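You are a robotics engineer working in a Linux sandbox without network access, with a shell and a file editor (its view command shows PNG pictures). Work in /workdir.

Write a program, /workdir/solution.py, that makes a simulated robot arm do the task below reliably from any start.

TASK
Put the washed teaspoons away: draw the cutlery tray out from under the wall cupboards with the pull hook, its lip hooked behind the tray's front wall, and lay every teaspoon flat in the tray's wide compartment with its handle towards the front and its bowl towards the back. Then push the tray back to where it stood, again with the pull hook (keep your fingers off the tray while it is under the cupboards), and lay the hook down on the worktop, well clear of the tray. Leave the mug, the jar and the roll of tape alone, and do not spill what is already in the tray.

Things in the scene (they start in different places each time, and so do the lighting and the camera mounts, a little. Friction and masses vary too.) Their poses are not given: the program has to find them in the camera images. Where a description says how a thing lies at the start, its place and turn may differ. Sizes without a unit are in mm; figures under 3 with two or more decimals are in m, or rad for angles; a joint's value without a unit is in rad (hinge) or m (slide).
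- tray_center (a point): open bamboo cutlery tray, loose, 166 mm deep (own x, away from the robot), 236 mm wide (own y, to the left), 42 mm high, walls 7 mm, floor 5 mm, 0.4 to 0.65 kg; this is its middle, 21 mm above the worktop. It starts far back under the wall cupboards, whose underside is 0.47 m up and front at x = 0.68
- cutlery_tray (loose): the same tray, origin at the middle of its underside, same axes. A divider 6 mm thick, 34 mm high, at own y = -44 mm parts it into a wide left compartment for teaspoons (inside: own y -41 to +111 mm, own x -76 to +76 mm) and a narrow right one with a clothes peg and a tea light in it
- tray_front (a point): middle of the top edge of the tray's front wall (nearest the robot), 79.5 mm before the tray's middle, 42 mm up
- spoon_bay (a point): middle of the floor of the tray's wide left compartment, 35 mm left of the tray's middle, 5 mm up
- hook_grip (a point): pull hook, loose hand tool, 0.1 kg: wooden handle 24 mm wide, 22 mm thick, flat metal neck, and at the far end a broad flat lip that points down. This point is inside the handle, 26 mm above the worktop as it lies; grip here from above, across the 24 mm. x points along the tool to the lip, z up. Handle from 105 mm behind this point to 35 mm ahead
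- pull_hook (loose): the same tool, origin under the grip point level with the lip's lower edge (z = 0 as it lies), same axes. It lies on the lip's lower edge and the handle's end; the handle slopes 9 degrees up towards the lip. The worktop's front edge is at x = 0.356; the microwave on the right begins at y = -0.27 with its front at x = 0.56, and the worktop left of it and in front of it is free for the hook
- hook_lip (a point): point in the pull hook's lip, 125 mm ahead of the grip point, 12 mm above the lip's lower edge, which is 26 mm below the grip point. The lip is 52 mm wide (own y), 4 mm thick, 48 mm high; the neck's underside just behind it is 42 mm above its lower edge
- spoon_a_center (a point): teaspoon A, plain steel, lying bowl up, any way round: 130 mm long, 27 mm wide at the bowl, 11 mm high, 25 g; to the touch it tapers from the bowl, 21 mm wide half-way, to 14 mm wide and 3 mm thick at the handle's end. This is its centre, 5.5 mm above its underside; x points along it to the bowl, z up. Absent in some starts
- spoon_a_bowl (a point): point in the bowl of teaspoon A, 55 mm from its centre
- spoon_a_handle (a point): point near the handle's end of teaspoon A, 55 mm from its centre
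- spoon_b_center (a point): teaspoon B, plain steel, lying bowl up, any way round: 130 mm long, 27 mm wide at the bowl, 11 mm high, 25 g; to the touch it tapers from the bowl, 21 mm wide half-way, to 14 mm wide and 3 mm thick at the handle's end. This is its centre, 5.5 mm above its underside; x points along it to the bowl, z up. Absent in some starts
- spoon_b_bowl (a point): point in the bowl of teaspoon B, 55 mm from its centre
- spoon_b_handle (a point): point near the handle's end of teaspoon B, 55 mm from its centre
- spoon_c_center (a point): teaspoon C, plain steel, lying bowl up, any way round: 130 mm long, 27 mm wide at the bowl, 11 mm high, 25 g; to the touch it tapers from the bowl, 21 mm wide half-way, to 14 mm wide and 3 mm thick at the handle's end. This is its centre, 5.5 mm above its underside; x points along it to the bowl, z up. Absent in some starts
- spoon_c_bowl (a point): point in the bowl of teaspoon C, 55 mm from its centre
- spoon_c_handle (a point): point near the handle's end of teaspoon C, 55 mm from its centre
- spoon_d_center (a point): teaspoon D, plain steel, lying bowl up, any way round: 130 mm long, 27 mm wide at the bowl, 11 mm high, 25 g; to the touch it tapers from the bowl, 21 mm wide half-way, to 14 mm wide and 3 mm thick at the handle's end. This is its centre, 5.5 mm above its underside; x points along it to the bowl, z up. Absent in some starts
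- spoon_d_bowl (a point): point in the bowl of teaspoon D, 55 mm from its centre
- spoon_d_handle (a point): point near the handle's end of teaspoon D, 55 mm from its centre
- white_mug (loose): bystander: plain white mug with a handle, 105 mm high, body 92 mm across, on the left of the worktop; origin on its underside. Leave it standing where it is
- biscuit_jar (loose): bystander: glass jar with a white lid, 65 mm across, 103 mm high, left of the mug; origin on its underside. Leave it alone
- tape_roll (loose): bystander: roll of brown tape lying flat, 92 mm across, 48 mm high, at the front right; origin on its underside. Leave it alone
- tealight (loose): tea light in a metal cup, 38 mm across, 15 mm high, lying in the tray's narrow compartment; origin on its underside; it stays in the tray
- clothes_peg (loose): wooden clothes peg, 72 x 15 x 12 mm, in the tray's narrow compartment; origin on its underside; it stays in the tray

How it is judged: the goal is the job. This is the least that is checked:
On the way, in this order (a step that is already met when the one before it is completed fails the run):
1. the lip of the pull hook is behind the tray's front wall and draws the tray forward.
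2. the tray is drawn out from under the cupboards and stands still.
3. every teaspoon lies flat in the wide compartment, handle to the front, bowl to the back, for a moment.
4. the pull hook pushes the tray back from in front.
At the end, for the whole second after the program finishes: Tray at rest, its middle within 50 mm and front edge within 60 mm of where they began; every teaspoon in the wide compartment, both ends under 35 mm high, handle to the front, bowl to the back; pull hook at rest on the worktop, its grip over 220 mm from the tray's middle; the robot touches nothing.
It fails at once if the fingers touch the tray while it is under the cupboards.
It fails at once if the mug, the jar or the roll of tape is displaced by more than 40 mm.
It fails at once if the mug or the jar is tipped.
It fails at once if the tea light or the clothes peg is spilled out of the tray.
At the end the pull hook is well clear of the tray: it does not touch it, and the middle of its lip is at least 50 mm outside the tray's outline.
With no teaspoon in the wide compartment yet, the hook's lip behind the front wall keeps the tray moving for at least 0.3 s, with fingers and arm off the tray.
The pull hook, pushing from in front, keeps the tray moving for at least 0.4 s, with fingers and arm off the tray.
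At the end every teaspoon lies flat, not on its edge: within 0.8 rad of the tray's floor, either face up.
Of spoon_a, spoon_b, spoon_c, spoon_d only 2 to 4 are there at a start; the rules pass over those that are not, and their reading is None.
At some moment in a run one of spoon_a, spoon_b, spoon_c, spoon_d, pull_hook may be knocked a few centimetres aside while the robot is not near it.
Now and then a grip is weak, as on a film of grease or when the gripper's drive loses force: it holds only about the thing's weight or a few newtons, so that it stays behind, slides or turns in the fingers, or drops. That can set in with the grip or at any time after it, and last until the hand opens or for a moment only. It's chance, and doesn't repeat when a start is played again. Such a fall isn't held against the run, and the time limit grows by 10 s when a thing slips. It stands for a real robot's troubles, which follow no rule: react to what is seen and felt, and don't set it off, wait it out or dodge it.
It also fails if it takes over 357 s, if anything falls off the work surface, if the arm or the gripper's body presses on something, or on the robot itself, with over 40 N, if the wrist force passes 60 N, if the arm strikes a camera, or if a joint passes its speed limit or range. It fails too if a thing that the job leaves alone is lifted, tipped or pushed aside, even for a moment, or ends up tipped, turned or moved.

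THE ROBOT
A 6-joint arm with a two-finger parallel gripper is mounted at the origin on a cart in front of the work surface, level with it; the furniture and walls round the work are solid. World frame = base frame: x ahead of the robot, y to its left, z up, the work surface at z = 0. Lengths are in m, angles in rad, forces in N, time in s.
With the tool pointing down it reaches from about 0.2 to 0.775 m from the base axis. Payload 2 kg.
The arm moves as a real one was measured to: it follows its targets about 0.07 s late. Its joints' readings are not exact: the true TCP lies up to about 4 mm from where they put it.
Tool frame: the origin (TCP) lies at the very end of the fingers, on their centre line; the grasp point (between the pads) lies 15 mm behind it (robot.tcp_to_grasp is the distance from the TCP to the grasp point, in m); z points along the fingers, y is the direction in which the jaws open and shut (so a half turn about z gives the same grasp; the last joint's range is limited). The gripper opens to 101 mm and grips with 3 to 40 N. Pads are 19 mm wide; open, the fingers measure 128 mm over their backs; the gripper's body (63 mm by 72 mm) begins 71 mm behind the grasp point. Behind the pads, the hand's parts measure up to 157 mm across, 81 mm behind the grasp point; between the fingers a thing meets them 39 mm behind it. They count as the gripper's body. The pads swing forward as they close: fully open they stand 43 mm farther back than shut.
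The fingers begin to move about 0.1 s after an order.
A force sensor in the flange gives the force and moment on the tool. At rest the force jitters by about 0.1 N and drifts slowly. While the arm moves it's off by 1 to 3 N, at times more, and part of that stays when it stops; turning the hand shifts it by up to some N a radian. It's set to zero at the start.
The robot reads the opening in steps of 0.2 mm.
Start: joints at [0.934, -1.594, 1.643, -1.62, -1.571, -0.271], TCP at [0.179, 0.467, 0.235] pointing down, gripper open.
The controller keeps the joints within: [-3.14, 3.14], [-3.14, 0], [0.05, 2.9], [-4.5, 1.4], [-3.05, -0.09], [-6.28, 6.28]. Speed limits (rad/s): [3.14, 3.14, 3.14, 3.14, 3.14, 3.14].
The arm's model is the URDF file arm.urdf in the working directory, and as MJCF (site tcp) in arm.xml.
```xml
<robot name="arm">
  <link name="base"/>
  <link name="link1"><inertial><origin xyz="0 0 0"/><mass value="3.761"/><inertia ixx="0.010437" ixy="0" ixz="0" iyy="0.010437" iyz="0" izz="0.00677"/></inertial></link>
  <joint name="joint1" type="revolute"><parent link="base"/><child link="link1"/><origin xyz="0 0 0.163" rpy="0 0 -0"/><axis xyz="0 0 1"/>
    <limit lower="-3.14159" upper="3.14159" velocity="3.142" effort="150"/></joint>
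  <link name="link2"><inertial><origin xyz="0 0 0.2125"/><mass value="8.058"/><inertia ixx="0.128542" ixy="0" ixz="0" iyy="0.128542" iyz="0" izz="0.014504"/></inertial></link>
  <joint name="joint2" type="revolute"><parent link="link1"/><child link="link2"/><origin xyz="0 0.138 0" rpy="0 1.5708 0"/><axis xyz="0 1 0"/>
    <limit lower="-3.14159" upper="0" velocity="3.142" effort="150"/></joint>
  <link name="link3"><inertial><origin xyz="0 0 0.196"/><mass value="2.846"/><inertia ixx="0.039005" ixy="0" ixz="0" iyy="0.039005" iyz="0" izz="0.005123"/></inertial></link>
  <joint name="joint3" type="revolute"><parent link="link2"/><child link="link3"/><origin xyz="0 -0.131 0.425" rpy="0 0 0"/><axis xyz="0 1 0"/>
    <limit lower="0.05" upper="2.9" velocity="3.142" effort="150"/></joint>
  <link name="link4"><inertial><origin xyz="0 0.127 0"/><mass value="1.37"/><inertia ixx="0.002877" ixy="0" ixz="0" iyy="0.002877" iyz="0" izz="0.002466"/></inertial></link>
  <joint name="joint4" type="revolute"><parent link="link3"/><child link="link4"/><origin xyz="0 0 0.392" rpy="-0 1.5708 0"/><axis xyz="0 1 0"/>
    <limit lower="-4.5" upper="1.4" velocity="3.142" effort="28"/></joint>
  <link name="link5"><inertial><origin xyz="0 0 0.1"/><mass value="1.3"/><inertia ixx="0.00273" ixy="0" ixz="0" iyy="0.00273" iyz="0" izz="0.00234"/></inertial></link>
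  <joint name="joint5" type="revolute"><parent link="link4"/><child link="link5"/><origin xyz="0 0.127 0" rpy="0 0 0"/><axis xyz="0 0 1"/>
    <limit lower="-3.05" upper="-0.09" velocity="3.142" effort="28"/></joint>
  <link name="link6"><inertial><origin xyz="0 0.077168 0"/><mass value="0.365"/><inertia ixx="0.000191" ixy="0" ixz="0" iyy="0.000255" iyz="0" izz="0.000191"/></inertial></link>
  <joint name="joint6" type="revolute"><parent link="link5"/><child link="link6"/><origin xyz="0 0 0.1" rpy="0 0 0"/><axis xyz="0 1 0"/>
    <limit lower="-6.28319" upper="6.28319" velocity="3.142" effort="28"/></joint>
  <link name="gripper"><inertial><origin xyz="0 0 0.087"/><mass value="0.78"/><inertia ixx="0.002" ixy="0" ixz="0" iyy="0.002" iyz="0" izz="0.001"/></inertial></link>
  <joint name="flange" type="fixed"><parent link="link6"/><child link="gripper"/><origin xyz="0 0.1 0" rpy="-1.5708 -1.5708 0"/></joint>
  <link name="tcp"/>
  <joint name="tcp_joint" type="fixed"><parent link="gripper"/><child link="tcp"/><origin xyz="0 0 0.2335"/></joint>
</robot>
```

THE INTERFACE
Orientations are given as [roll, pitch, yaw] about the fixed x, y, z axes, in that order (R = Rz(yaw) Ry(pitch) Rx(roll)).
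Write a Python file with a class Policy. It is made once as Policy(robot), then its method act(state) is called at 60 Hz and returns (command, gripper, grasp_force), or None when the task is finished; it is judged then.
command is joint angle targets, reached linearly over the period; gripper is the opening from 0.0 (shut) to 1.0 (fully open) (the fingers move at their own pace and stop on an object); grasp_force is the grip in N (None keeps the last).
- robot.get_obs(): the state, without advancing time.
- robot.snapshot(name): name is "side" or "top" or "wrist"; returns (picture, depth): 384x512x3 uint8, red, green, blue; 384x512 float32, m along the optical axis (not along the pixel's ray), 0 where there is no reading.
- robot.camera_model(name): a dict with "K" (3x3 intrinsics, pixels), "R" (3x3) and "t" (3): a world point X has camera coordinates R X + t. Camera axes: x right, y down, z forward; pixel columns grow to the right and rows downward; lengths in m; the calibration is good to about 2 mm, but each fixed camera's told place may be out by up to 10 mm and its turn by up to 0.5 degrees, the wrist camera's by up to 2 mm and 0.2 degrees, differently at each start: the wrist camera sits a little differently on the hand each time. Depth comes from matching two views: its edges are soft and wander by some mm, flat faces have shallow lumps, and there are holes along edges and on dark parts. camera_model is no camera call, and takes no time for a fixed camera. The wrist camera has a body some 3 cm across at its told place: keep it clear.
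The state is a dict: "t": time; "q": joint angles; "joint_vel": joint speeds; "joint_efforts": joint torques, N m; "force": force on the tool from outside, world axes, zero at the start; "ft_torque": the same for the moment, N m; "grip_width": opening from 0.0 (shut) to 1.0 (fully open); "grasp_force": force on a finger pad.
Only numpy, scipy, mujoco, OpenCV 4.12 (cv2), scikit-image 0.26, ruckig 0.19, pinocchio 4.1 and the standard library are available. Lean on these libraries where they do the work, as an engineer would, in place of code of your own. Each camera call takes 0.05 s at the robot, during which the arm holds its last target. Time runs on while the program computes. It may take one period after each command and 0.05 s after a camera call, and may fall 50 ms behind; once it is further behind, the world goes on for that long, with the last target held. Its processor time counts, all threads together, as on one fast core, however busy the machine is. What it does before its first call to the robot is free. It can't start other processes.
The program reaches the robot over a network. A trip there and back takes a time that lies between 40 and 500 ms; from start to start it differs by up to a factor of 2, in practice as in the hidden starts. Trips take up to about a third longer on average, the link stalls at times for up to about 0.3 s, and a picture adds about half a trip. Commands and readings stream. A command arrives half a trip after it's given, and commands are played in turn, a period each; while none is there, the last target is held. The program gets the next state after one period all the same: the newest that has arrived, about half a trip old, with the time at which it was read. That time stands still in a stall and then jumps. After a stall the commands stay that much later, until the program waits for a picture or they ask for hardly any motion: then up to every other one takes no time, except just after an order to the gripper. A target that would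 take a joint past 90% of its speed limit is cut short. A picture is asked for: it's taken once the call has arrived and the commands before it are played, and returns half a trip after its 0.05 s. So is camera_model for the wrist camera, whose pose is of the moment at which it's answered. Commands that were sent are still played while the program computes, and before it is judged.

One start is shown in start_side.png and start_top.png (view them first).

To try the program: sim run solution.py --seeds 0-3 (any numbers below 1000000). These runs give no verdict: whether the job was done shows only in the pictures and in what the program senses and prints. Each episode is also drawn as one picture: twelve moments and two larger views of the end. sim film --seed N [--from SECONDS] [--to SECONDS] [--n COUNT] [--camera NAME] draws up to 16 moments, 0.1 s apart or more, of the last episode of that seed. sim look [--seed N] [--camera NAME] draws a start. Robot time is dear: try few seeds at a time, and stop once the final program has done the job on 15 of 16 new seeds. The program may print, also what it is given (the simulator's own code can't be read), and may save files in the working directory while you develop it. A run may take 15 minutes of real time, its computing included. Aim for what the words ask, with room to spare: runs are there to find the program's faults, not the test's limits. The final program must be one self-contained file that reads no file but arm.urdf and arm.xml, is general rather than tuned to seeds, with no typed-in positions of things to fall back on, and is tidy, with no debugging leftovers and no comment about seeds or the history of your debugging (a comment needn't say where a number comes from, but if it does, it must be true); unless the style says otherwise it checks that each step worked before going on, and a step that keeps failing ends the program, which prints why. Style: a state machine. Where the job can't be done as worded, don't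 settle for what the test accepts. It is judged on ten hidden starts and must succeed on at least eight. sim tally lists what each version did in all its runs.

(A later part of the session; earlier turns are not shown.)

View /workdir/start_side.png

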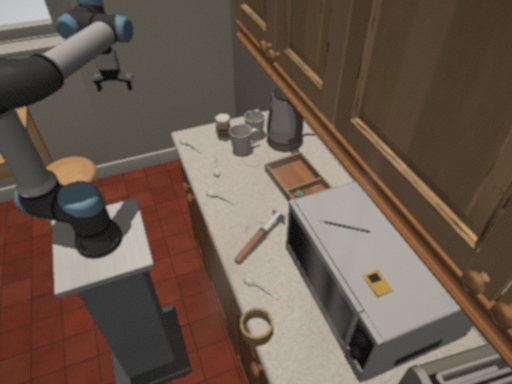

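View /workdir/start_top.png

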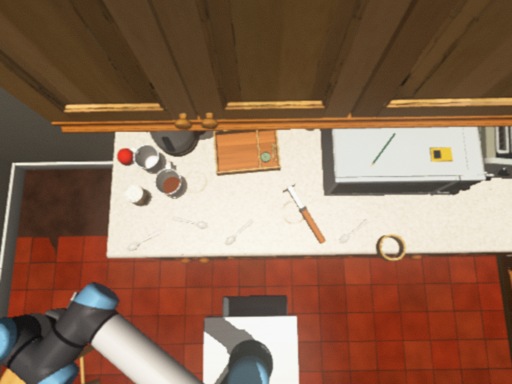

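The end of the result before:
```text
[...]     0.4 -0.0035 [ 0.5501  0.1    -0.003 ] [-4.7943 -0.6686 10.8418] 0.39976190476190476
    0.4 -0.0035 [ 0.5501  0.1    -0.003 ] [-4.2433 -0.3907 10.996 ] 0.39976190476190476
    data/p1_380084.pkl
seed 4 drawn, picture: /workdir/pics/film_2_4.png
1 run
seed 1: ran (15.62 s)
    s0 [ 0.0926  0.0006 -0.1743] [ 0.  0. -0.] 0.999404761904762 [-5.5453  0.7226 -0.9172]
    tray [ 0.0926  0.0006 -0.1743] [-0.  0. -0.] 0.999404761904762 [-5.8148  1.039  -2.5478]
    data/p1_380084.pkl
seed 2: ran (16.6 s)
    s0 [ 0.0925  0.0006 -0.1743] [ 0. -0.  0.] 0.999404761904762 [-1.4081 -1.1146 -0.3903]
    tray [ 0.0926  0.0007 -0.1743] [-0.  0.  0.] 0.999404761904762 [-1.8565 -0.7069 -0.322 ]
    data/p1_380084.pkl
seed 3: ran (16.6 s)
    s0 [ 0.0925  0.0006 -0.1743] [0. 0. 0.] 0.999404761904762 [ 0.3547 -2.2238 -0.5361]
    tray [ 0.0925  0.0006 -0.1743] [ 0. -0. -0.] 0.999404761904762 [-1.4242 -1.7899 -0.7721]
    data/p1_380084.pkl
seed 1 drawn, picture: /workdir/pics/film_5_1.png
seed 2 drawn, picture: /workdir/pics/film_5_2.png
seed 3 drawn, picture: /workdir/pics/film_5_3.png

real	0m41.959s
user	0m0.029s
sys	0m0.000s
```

```bash
cd /workdir; mv data/p1_380084.pkl data/s3.pkl; for s in 1 2 4; do sim run probe2.py --seeds $s | head -1; mv data/p1_380084.pkl data/s$s.pkl; done
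cat > v1.py <<'E'
import pickle,numpy as np,cv2,sys
def cloud(d,c):
    v,u=np.mgrid[:384,:512]; K=c['K']
    P=np.stack([(u-K[0,2])/K[0,0]*d,(v-K[1,2])/K[1,1]*d,d],-1)
    return (P-c['t'])@c['R']
rows=[]
for s in sys.argv[1:]:
  o=pickle.load(open(f'data/s{s}.pkl','rb')); a=[]
  for n in ('s0','s2','s4','tray'):
    im,d,c=o[n][:3]; P=cloud(d,c)
    z=cv2.applyColorMap(np.clip((P[...,2]+.005)/(.02 if n!='tray' else .06)*255,0,255).astype(np.uint8),cv2.COLORMAP_JET); z[d==0]=0
    a.append(np.vstack([im[...,::-1],z]))
  rows.append(np.hstack(a))
cv2.imwrite('m.png',np.vstack(rows))
E
python v1.py 1 4
```

View /workdir/m.png

```text
seed 1: ran (15.62 s)
seed 2: ran (16.6 s)
seed 4: ran (16.17 s)
```

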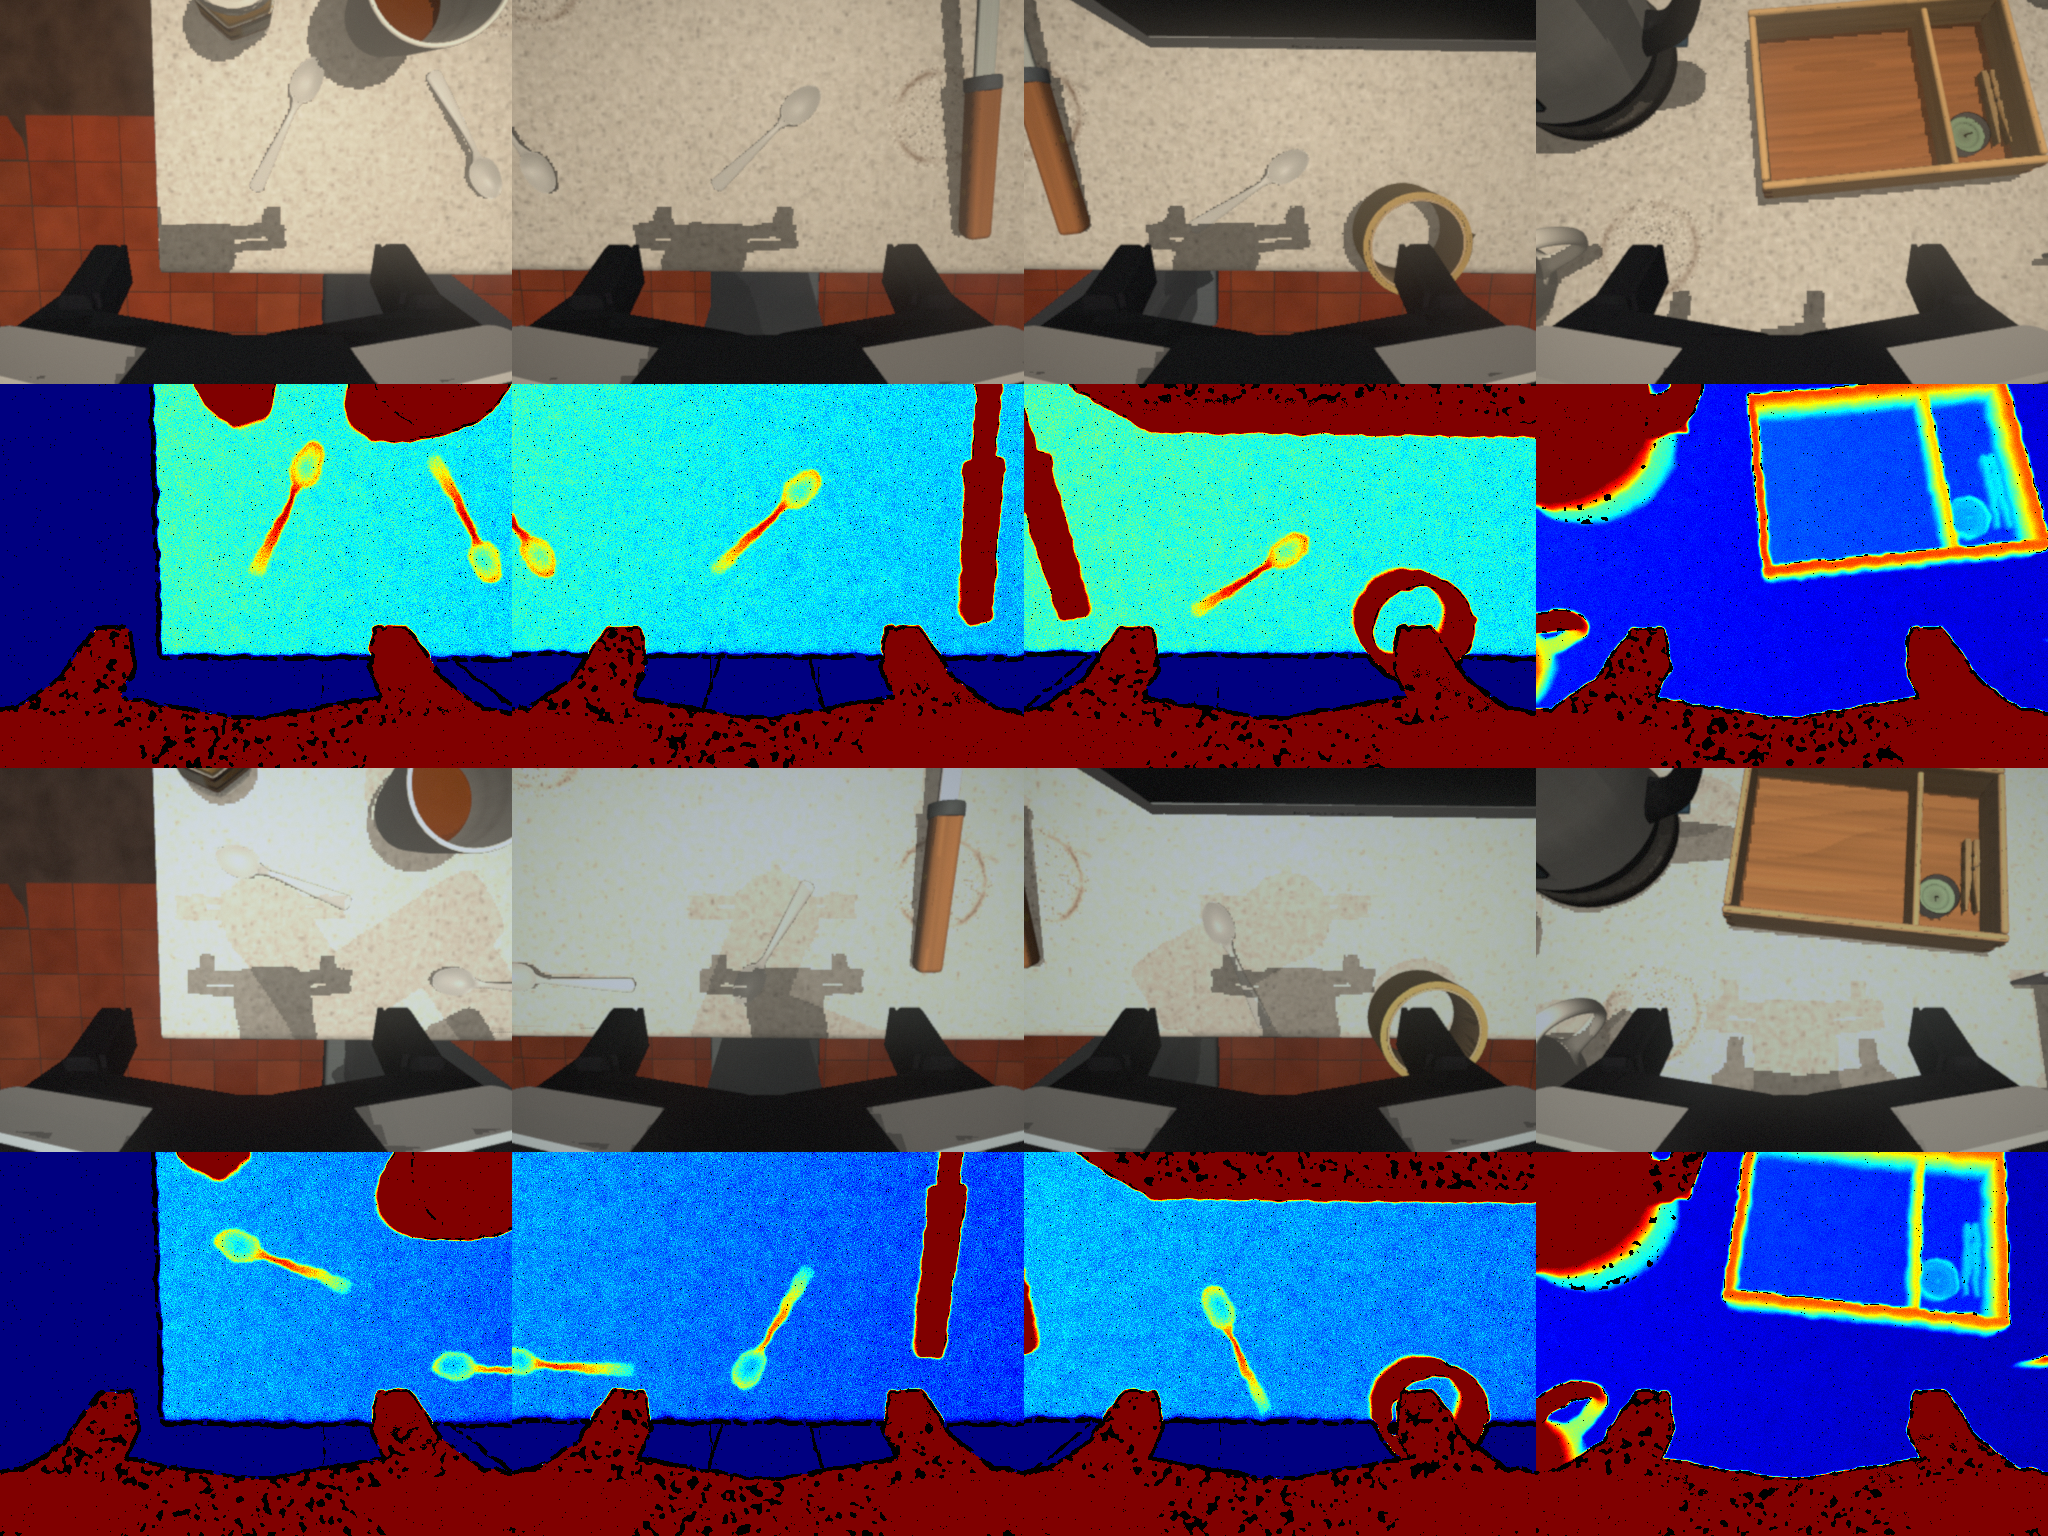

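```bash
cd /workdir; cat > probe3.py <<'E'
exec(open('/workdir/probe1.py').read().replace('class Policy','class Base'))
class Policy(Base):
    def run(s):
        s.o={}
        yield from s.move([.45,.3,.2],tool(0,0),1.5)
        for g in (.45,.22):
            s.g=g; yield from s.wait(1); s.shot(f'g{g}')
        pickle.dump(s.o,open('data/g.pkl','wb'))
E
sim run probe3.py --seeds 4 | head -5
cat > v2.py <<'E'
import pickle,numpy as np,cv2,sys
def cloud(d,c):
    v,u=np.mgrid[:384,:512]; K=c['K']
    P=np.stack([(u-K[0,2])/K[0,0]*d,(v-K[1,2])/K[1,1]*d,d],-1)
    return (P-c['t'])@c['R']
def plot(a,b,col,x0,y0,W=660,H=500,s=4):
    I=np.full((H,W,3),255,np.uint8)
    for k in range(-300,300,10):
        cv2.line(I,(int((k-x0)*s),0),(int((k-x0)*s),H),(0,0,255) if k==0 else (220,220,220)); cv2.line(I,(0,int((y0-k)*s)),(W,int((y0-k)*s)),(0,0,255) if k==0 else (220,220,220))
    u=((a*1e3-x0)*s).astype(int); v=((y0-b*1e3)*s).astype(int); k=(u>=0)&(u<W)&(v>=0)&(v<H); I[v[k],u[k]]=col[k]; return cv2.erode(I,np.ones((2,2)))
g=pickle.load(open('data/g.pkl','rb')); o=pickle.load(open('data/s3.pkl','rb')); r=[];r0=[]
for im,d,c,p,R,w in (o['s2'],g['g0.45'],g['g0.22']):
    ok=(d>0)&(cv2.morphologyEx(d,cv2.MORPH_GRADIENT,np.ones((3,3)))<.004)
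    P=((cloud(d,c)-p)@R)[ok]; r.append(plot(P[:,1],-P[:,2],cv2.applyColorMap(np.clip(P[:,0]/.03*255,0,255).astype(np.uint8),2)[:,0],-82,115)); r0.append(cv2.resize(im[...,::-1],(660,495)))
im,d,c=o['s2'][:3]; P=cloud(d,c); hsv=cv2.cvtColor(im,cv2.COLOR_RGB2HSV)
k=(hsv[...,1]>100)&(P[...,2]>.015)&(P[...,2]<.06)&(d>0); m=P[k].mean(0); V=np.linalg.svd(P[k][:,:2]-m[:2],full_matrices=False)[2]; V*=np.sign(V[0,0]); L=(P[...,:2]-m[:2])@V.T
z0=np.median(P[(abs(P[...,2])<.006)][:,2])
k=(abs(L[...,1])<.006)&(d>0); a=plot(L[k][:,0],P[k][:,2]-z0,im[k][:,::-1],-90,60,990,260)
k=(P[...,2]>.015)&(P[...,2]<.06)&(d>0); b=plot(L[k][:,0],L[k][:,1],im[k][:,::-1],-90,32,990,260)
o=pickle.load(open('data/s1.pkl','rb'));im,d,c=o['s2'][:3]; P=cloud(d,c)[60:200,180:330]; im=im[60:200,180:330]//2;d=d[60:200,180:330]; P[...,2]-=np.median(P[...,2])
k=(P[...,2]>.0025)&(d>0);m=P[k].mean(0); V=np.linalg.svd(P[k][:,:2]-m[:2],full_matrices=False)[2]; V*=np.sign(V[0,0]); L=(P[...,:2]-m[:2])@V.T; L[...,0]-=np.percentile(L[k][:,0],[.3,99.7]).mean()
e=plot(L[k][:,0],L[k][:,1],im[k],-80,18,990,220,6); k=(abs(L[...,1])<.002)&(d>0); f=plot(L[k][:,0],P[k][:,2],im[k],-80,18,990,220,6)
cv2.imwrite('m.png',np.vstack([np.hstack(r0),np.hstack(r),np.hstack([a,b]),np.hstack([f,e])]))
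for s in (1,2,3,4):
  o=pickle.load(open(f'data/s{s}.pkl','rb'))
  for n,lo,hi in(('s2',-.004,.004),('s0',.007,.012),('s2',.02,.035),('tray',.039,.046),('tray',.005,.009)):
    im,d,c=o[n][:3];P=cloud(d,c);k=(P[...,2]>lo)&(P[...,2]<hi)&(abs(P[...,1]-(.1 if n!='s0' else .4))<(.12 if n=='tray' else .3));h=cv2.cvtColor(im,cv2.COLOR_RGB2HSV)[k];print(s,n,lo,np.percentile(h[:,0],[5,50,95]),np.percentile(h[:,1],[5,25,50,75,95]))
E
python v2.py
```

View /workdir/m.png

```text
seed 4: ran (5.97 s)
  peaks (forces smoothed over 0.04 s; joint_speed as a share of its limit): {'wrist_N': 0.93, 'joint_speed': 0.25}
  printed:
    g0.45 [ 0.0926  0.0006 -0.1743] [-0.  0.  0.] 0.4497321428571429 [ 0.372   3.416  -0.3883]
    g0.22 [ 0.0925  0.0006 -0.1743] [ 0. -0. -0.] 0.2194345238095238 [ 0.4068  3.32   -0.3391]
1 s2 -0.004 [17. 18. 19.] [48. 51. 52. 53. 54.]
1 s0 0.007 [18. 19. 21.] [37. 40. 41. 43. 50.]
1 s2 0.02 [12. 12. 20.] [ 42. 103. 139. 147. 150.]
1 tray 0.039 [16. 16. 18.] [ 43.8 119.  128.  130.  132. ]
1 tray 0.005 [12. 12. 16.] [ 90. 157. 161. 163. 166.]
2 s2 -0.004 [18. 20. 22.] [34. 37. 38. 40. 42.]
2 s0 0.007 [19. 22. 75.] [ 7. 24. 26. 29. 37.]
2 s2 0.02 [13. 14. 21.] [ 20.65 140.   149.   155.   159.  ]
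2 tray 0.039 [16. 17. 22.] [ 32. 117. 123. 125. 126.]
2 tray 0.005 [14. 14. 18.] [ 45. 153. 156. 158. 160.]
3 s2 -0.004 [19. 21. 23.] [31. 35. 37. 38. 40.]
3 s0 0.007 [20. 24. 26.] [14. 21. 24. 26. 33.]
3 s2 0.02 [13. 14. 25.] [ 18. 137. 149. 151. 154.]
3 tray 0.039 [16. 17. 20.] [ 39. 113. 117. 118. 120.]
3 tray 0.005 [14. 14. 23.] [ 32.  42. 151. 153. 155.]
4 s2 -0.004 [20. 57. 97.] [12. 13. 15. 24. 36.]
4 s0 0.007 [20. 30. 98.] [ 8. 12. 19. 25. 31.]
4 s2 0.02 [13. 13. 60.] [ 15. 115. 143. 146. 149.]
4 tray 0.039 [15. 19. 30.] [ 20. 104. 109. 116. 121.]
4 tray 0.005 [13. 13. 15.] [114. 154. 155. 157. 159.]
```

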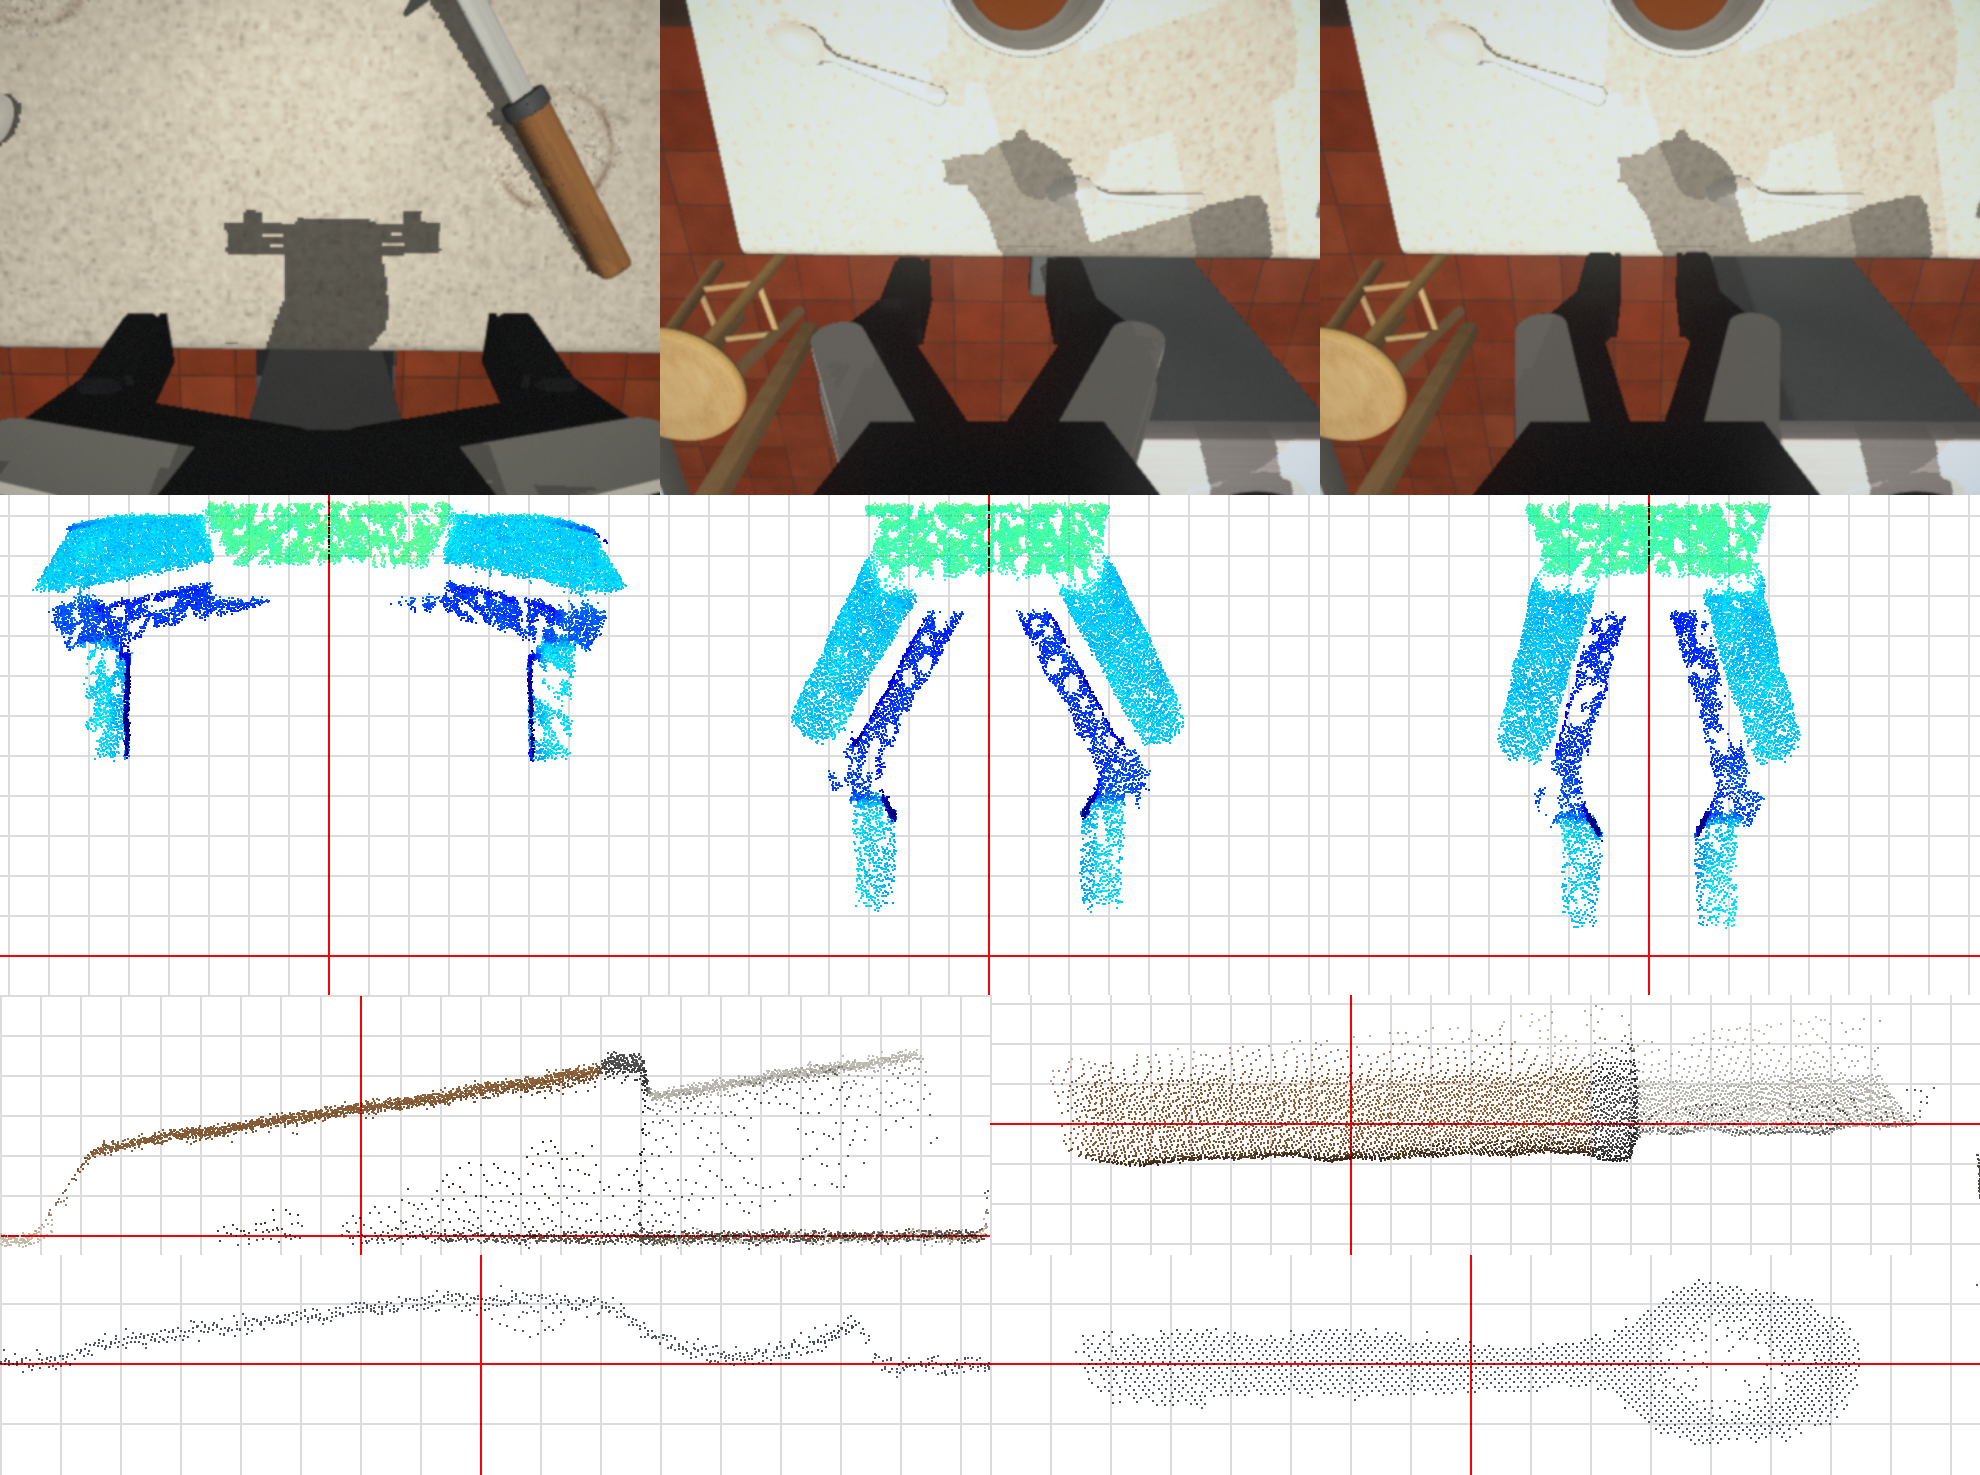

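```bash
cd /workdir; cat > solution.py <<'E'
"""Put the teaspoons away in the cutlery tray, which is moved only with the pull hook.

Policy is a state machine. DECIDE picks the next job from what was last seen:

    SURVEY -> FEEL_WORKTOP -> DECIDE
    DECIDE -> GRASP_SPOON -> SET_SPOON_ASIDE -> DECIDE        (a spoon is in the tray's way)
    DECIDE -> GRASP_HOOK -> DRAW_TRAY -> PARK_HOOK -> INSPECT_TRAY -> DECIDE
    DECIDE -> GRASP_SPOON -> STOW_SPOON -> INSPECT_TRAY -> DECIDE
    DECIDE -> GRASP_HOOK -> PUSH_TRAY -> PARK_HOOK -> INSPECT_TRAY -> DECIDE -> DONE

A state whose check fails raises Setback: what is held is put down and the scene is looked at
afresh. A state that keeps failing ends the program.

Everything is measured with the wrist camera. Poses are 4x4 matrices in the base frame; units
are m, rad, N and s.
"""
from collections import Counter, deque, namedtuple
from enum import Enum, auto
from itertools import product

import cv2
import mujoco
import numpy as np
from scipy.interpolate import CubicSpline
from scipy.optimize import least_squares
from scipy.spatial import cKDTree
from scipy.spatial.transform import Rotation
from scipy.stats import binned_statistic
from skimage.feature import peak_local_max

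# Robot
RATE = 60
MAX_OPENING = 0.101
FINGER_LINK, FINGER_LINK_OFFSET = 0.055, 0.0032
PAD_HALF_WIDTH = 0.0095
JOINT_SPEED = 2.0
FAST, GENTLE, SLIDE, CREEP = 0.45, 0.18, 0.07, 0.0012
ACCELERATION = 1.2
TRAVEL_HEIGHT = 0.135               # finger tips pass over the mug and the jar
TRAVEL_X = 0.44                     # the hand can turn freely here
FORCE_LIMIT, TOUCH_FORCE = 22.0, 2.5

# Furniture
WORKTOP_EDGE_X = 0.356
CUPBOARD_X, CUPBOARD_Z = 0.68, 0.47
MICROWAVE_X, MICROWAVE_Y, MICROWAVE_Z = 0.56, -0.27, 0.25
SEARCH_Y = 0.42                     # the survey's views go this far to either side

# Tray, in its own frame
TRAY_HALF = np.array([0.083, 0.118])
TRAY_HEIGHT, TRAY_WALL, TRAY_FLOOR = 0.042, 0.007, 0.005
DIVIDER_Y, DIVIDER_HEIGHT = -0.044, 0.034
BAY_CENTRE, BAY_HALF = np.array([0.0, 0.035]), np.array([0.076, 0.076])
SLOT_MIDDLE, SLOT_SPAN, SLOT_PITCH = 0.0325, 0.088, 0.05    # leaves room for the fingers
TRAY_OUT_X = CUPBOARD_X - TRAY_HALF[0] - 0.012

# Hook, in a frame at its grip point
HOOK_GRIP_Z, HOOK_TAIL, HOOK_LIP_X = 0.026, -0.105, 0.125
LIP_HALF_THICKNESS = 0.002
HOOK_LEAN, HOOK_OPENING, HOOK_FORCE = 0.21, 0.052, 28.0
LIP_CARRY_Z, LIP_DRAW_Z, LIP_PUSH_Z = 0.058, 0.019, 0.013   # heights of the lip's lower edge
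STROKE = 0.075                      # shorter than the gap between the fingers and the tray

# Spoon, in a frame under its centre
SPOON_HALF_LENGTH, SPOON_HEIGHT = 0.065, 0.011
SPOON_BALANCE_X, SPOON_LEAN, SPOON_FORCE = 0.008, 0.15, 14.0
SPOON_CARRY_Z = 0.062

# Plan-view grid
CELL, GRID_ORIGIN, GRID_SHAPE = 0.002, np.array([0.2, -0.8]), (420, 800)

MAX_SETBACKS = 4


class Setback(Exception):
    """A step did not work."""


# ---------------------------------------------------------------------------------------------
# Geometry

def pose(x=0.0, y=0.0, z=0.0, yaw=0.0, rise=0.0):
    """A pose whose x axis heads along yaw and climbs by the angle rise."""
    matrix = np.eye(4)
    matrix[:3, :3] = Rotation.from_euler("yz", [-rise, yaw]).as_matrix()
    matrix[:3, 3] = x, y, z
    return matrix


def tool_pose(x, y, z, lean=0.0, flipped=False):
    """A downward tool whose wrist leans towards -x; its camera is at +x unless flipped."""
    down = np.diag([-1.0, 1.0, -1.0, 1.0] if flipped else [1.0, -1.0, -1.0, 1.0])
    return pose(x, y, z, rise=lean) @ down


def yaw_of(frame):
    return np.arctan2(frame[1, 0], frame[0, 0])


def rise_of(frame):
    return np.arcsin(frame[2, 0])


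def wrap(angle):
    return (angle + np.pi) % (2 * np.pi) - np.pi


def raised(frame, dz):
    return pose(z=dz) @ frame


def no_lower_than(frame, z):
    return raised(frame, max(0.0, z - frame[2, 3]))


def apart(a, b):
    """Distance between two poses, seen from above."""
    return np.linalg.norm(a[:2, 3] - b[:2, 3])


def turn_between(a, b):
    return wrap(yaw_of(b) - yaw_of(a))


def blend(a, b, share, turn):
    """The upright pose a share of the way from a to b, with yaw changing by turn in all."""
    place = (1 - share) * a[:3, 3] + share * b[:3, 3]
    return pose(*place, yaw_of(a) + share * turn, (1 - share) * rise_of(a) + share * rise_of(b))


def to_world(frame, points):
    return points @ frame[:3, :3].T + frame[:3, 3]


def to_local(frame, points):
    return (points - frame[:3, 3]) @ frame[:3, :3]


def box_distance(points, centre, half):
    """Signed distance of points from an axis-aligned box."""
    excess = np.abs(points - centre) - half
    return np.linalg.norm(np.maximum(excess, 0), axis=-1) + np.minimum(excess.max(axis=-1), 0)


def block(low, high, step=0.005):
    """Points that fill an axis-aligned box."""
    axes = [np.linspace(a, b, int(np.ceil((b - a) / step)) + 1) for a, b in zip(low, high)]
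    return np.stack(np.meshgrid(*axes), axis=-1).reshape(-1, 3)


# ---------------------------------------------------------------------------------------------
# Shapes

def tray_shape():
    points = block((*-TRAY_HALF, 0.012), (*TRAY_HALF, TRAY_HEIGHT), 0.0035)
    walls = points[box_distance(points[:, :2], 0, TRAY_HALF) >= -TRAY_WALL]
    divider = block((-TRAY_HALF[0], DIVIDER_Y - 0.003, 0.012),
                    (TRAY_HALF[0], DIVIDER_Y + 0.003, DIVIDER_HEIGHT), 0.006)
    return np.vstack([walls, divider])


def hook_shape():
    bar = to_world(pose(rise=0.157), block((HOOK_TAIL, -0.012, -0.011), (0.12, 0.012, 0.011)))
    return np.vstack([bar, block((0.123, -0.026, -HOOK_GRIP_Z), (0.127, 0.026, 0.022))])


def spoon_shape():
    """The spoon as it is to the touch, which is fuller than it looks."""
    points = block((-SPOON_HALF_LENGTH, -0.01, 0), (SPOON_HALF_LENGTH, 0.01, SPOON_HEIGHT))
    points[:, 1] *= np.interp(points[:, 0], [-0.065, 0, 0.045, 0.065], [0.7, 1.05, 1.35, 0.6])
    points[:, 2] *= np.interp(points[:, 0], [-0.065, -0.01], [0.3, 1.0])
    return points


def furniture_shape():
    """The near faces of the microwave and of the cupboards, with their knobs and trim."""
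    return np.vstack([
        block((MICROWAVE_X - 0.005, -0.8, 0), (MICROWAVE_X, MICROWAVE_Y, MICROWAVE_Z), 0.012),
        block((MICROWAVE_X, MICROWAVE_Y, 0), (0.8, MICROWAVE_Y, MICROWAVE_Z), 0.012),
        block((CUPBOARD_X - 0.02, -0.7, CUPBOARD_Z - 0.08), (CUPBOARD_X, 0.7, CUPBOARD_Z), 0.03),
        block((CUPBOARD_X - 0.045, -0.7, CUPBOARD_Z), (CUPBOARD_X + 0.1, 0.7, 0.65), 0.03)])


TRAY_SHAPE, HOOK_SHAPE, SPOON_SHAPE = tray_shape(), hook_shape(), spoon_shape()


def hook_top(x):
    """Height of the hook's top along its middle: handle, ferrule, then the lower neck."""
    return 0.16 * x + np.select([x < 0.025, x < 0.035], [0.0112, 0.013], 0.003)


def spoon_top(x):
    """Height of the spoon along its arched handle and the rim of its bowl."""
    return np.interp(x, [-0.065, -0.04, -0.02, 0, 0.02, 0.04, 0.065],
                     [0.003, 0.0068, 0.0093, 0.011, 0.010, 0.0085, 0.0075])


def in_spoon_bowl(x, y, grow=0.0):
    return np.hypot((x - 0.043) / (0.022 + grow), y / (0.0135 + grow)) < 1


def in_spoon_handle(x, y, grow=0.0):
    half_width = np.interp(x, [-0.06, -0.02, 0], [0.006, 0.005, 0.0035])
    return (x > -SPOON_HALF_LENGTH - grow) & (x < 0.022) & (np.abs(y) < half_width + grow)


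def in_spoon(x, y, grow=0.0):
    return in_spoon_bowl(x, y, grow) | in_spoon_handle(x, y, grow)


def tip_setback(opening):
    """How far behind the TCP the finger tips stand at an opening."""
    shut, opened = FINGER_LINK_OFFSET, FINGER_LINK_OFFSET + opening / 2
    return np.sqrt(FINGER_LINK ** 2 - shut ** 2) - np.sqrt(FINGER_LINK ** 2 - opened ** 2)


def hand_clearance(tool, opening, obstacles):
    """Least distance of obstacle points from the hand, its camera and the wrist."""
    jaw = opening / 2
    parts = [  # middle x, half x, half y, and from where to where behind the TCP
        (0, PAD_HALF_WIDTH, jaw + 0.0135, 0.002, 0.036),
        (0, PAD_HALF_WIDTH, jaw + 0.018, 0.036, 0.048),
        (0, 0.012, jaw + 0.028, 0.048, 0.1),
        (0, 0.036, 0.038, 0.086, 0.22),
        (0.085, 0.03, 0.022, 0.152, 0.2),
        (0, 0.05, 0.05, 0.22, 0.39)]
    local = to_local(tool, obstacles)
    local = local[np.hypot(local[:, 0], local[:, 1]) < 0.15]
    return min(box_distance(local, (x, 0, -(a + b) / 2), (hx, hy, (b - a) / 2)).min(initial=0.03)
               for x, hx, hy, a, b in parts)


# ---------------------------------------------------------------------------------------------
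# Perception

class Scan:
    """Points from one or more views; z is the height over the worktop."""

    def __init__(self, points, wooden, ground):
        self.points, self.wooden, self.ground = points, wooden, ground

    @classmethod
    def from_view(cls, points, blueness, touch_offset):
        """Level a view on the worktop, and tell wood by its colour against the worktop's."""
        bare = np.flatnonzero((np.abs(points[:, 2]) < 0.01) & (blueness > 0.62)
                              & (points[:, 0] > WORKTOP_EDGE_X + 0.01))[::7]
        if len(bare) < 200:
            raise Setback("the worktop is not in view")
        basis = np.c_[points[:, :2], np.ones(len(points))]
        plane = np.array([0, 0, np.median(points[bare, 2])])
        for tolerance in (0.003, 0.002, 0.0015):
            inliers = bare[np.abs(points[bare, 2] - basis[bare] @ plane) < tolerance]
            plane = np.linalg.lstsq(basis[inliers], points[inliers, 2], rcond=None)[0]
        ground = basis @ plane
        wooden = blueness < 0.76 * np.median(blueness[inliers])
        levelled = np.c_[points[:, :2], points[:, 2] - ground]
        above = (levelled[:, 2] > 0.0024) & on_grid(points)
        return cls(levelled[above], wooden[above], ground[above] + touch_offset)

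    @classmethod
    def merged(cls, scans):
        return cls(*map(np.concatenate, zip(*((s.points, s.wooden, s.ground) for s in scans))))

    def grounded(self, frame):
        """Turn a pose over the worktop into one in which the arm's readings apply."""
        near = np.linalg.norm(self.points[:, :2] - frame[:2, 3], axis=1) < 0.09
        return raised(frame, np.median(self.ground[near] if near.any() else self.ground))


def cells_of(points):
    return tuple(np.rint((points[:, :2] - GRID_ORIGIN) / CELL).astype(int).T)


def on_grid(points):
    rows, columns = cells_of(points)
    return (rows >= 0) & (rows < GRID_SHAPE[0]) & (columns >= 0) & (columns < GRID_SHAPE[1])


def plan_view(points):
    grid = np.zeros(GRID_SHAPE, np.uint8)
    grid[cells_of(points)] = 1
    return grid


def disc(diameter):
    return cv2.getStructuringElement(cv2.MORPH_ELLIPSE, (round(diameter / CELL) | 1,) * 2)


def thinned(points, step):
    return points[np.unique(np.rint(points / step) @ [1e6, 1e3, 1], return_index=True)[1]]


def match_template(grid, template, radius, yaws, threshold):
    """Poses at which the weights template(x, y) score well on a plan view, best first."""
    reach = round(radius / CELL)
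    column, row, width, height = cv2.boundingRect(grid)
    top, left = max(row - reach, 0), max(column - reach, 0)
    patch = grid[top:row + height + reach, left:column + width + reach].astype(np.float32)
    x, y = np.mgrid[-reach:reach + 1, -reach:reach + 1] * CELL
    kernels = (template(x * np.cos(a) + y * np.sin(a), y * np.cos(a) - x * np.sin(a)) for a in yaws)
    scores = np.array([cv2.filter2D(patch, -1, kernel, borderType=cv2.BORDER_CONSTANT)
                       for kernel in kernels])
    peaks = peak_local_max(scores.max(axis=0), min_distance=2, threshold_abs=threshold,
                           exclude_border=False, num_peaks=30)
    return [pose(*(GRID_ORIGIN + CELL * np.array([top + i, left + j])),
                 yaw=yaws[scores[:, i, j].argmax()]) for i, j in peaks]


def rim_distance(xy):
    return box_distance(xy, 0, TRAY_HALF - TRAY_WALL / 2)


def find_tray(scan):
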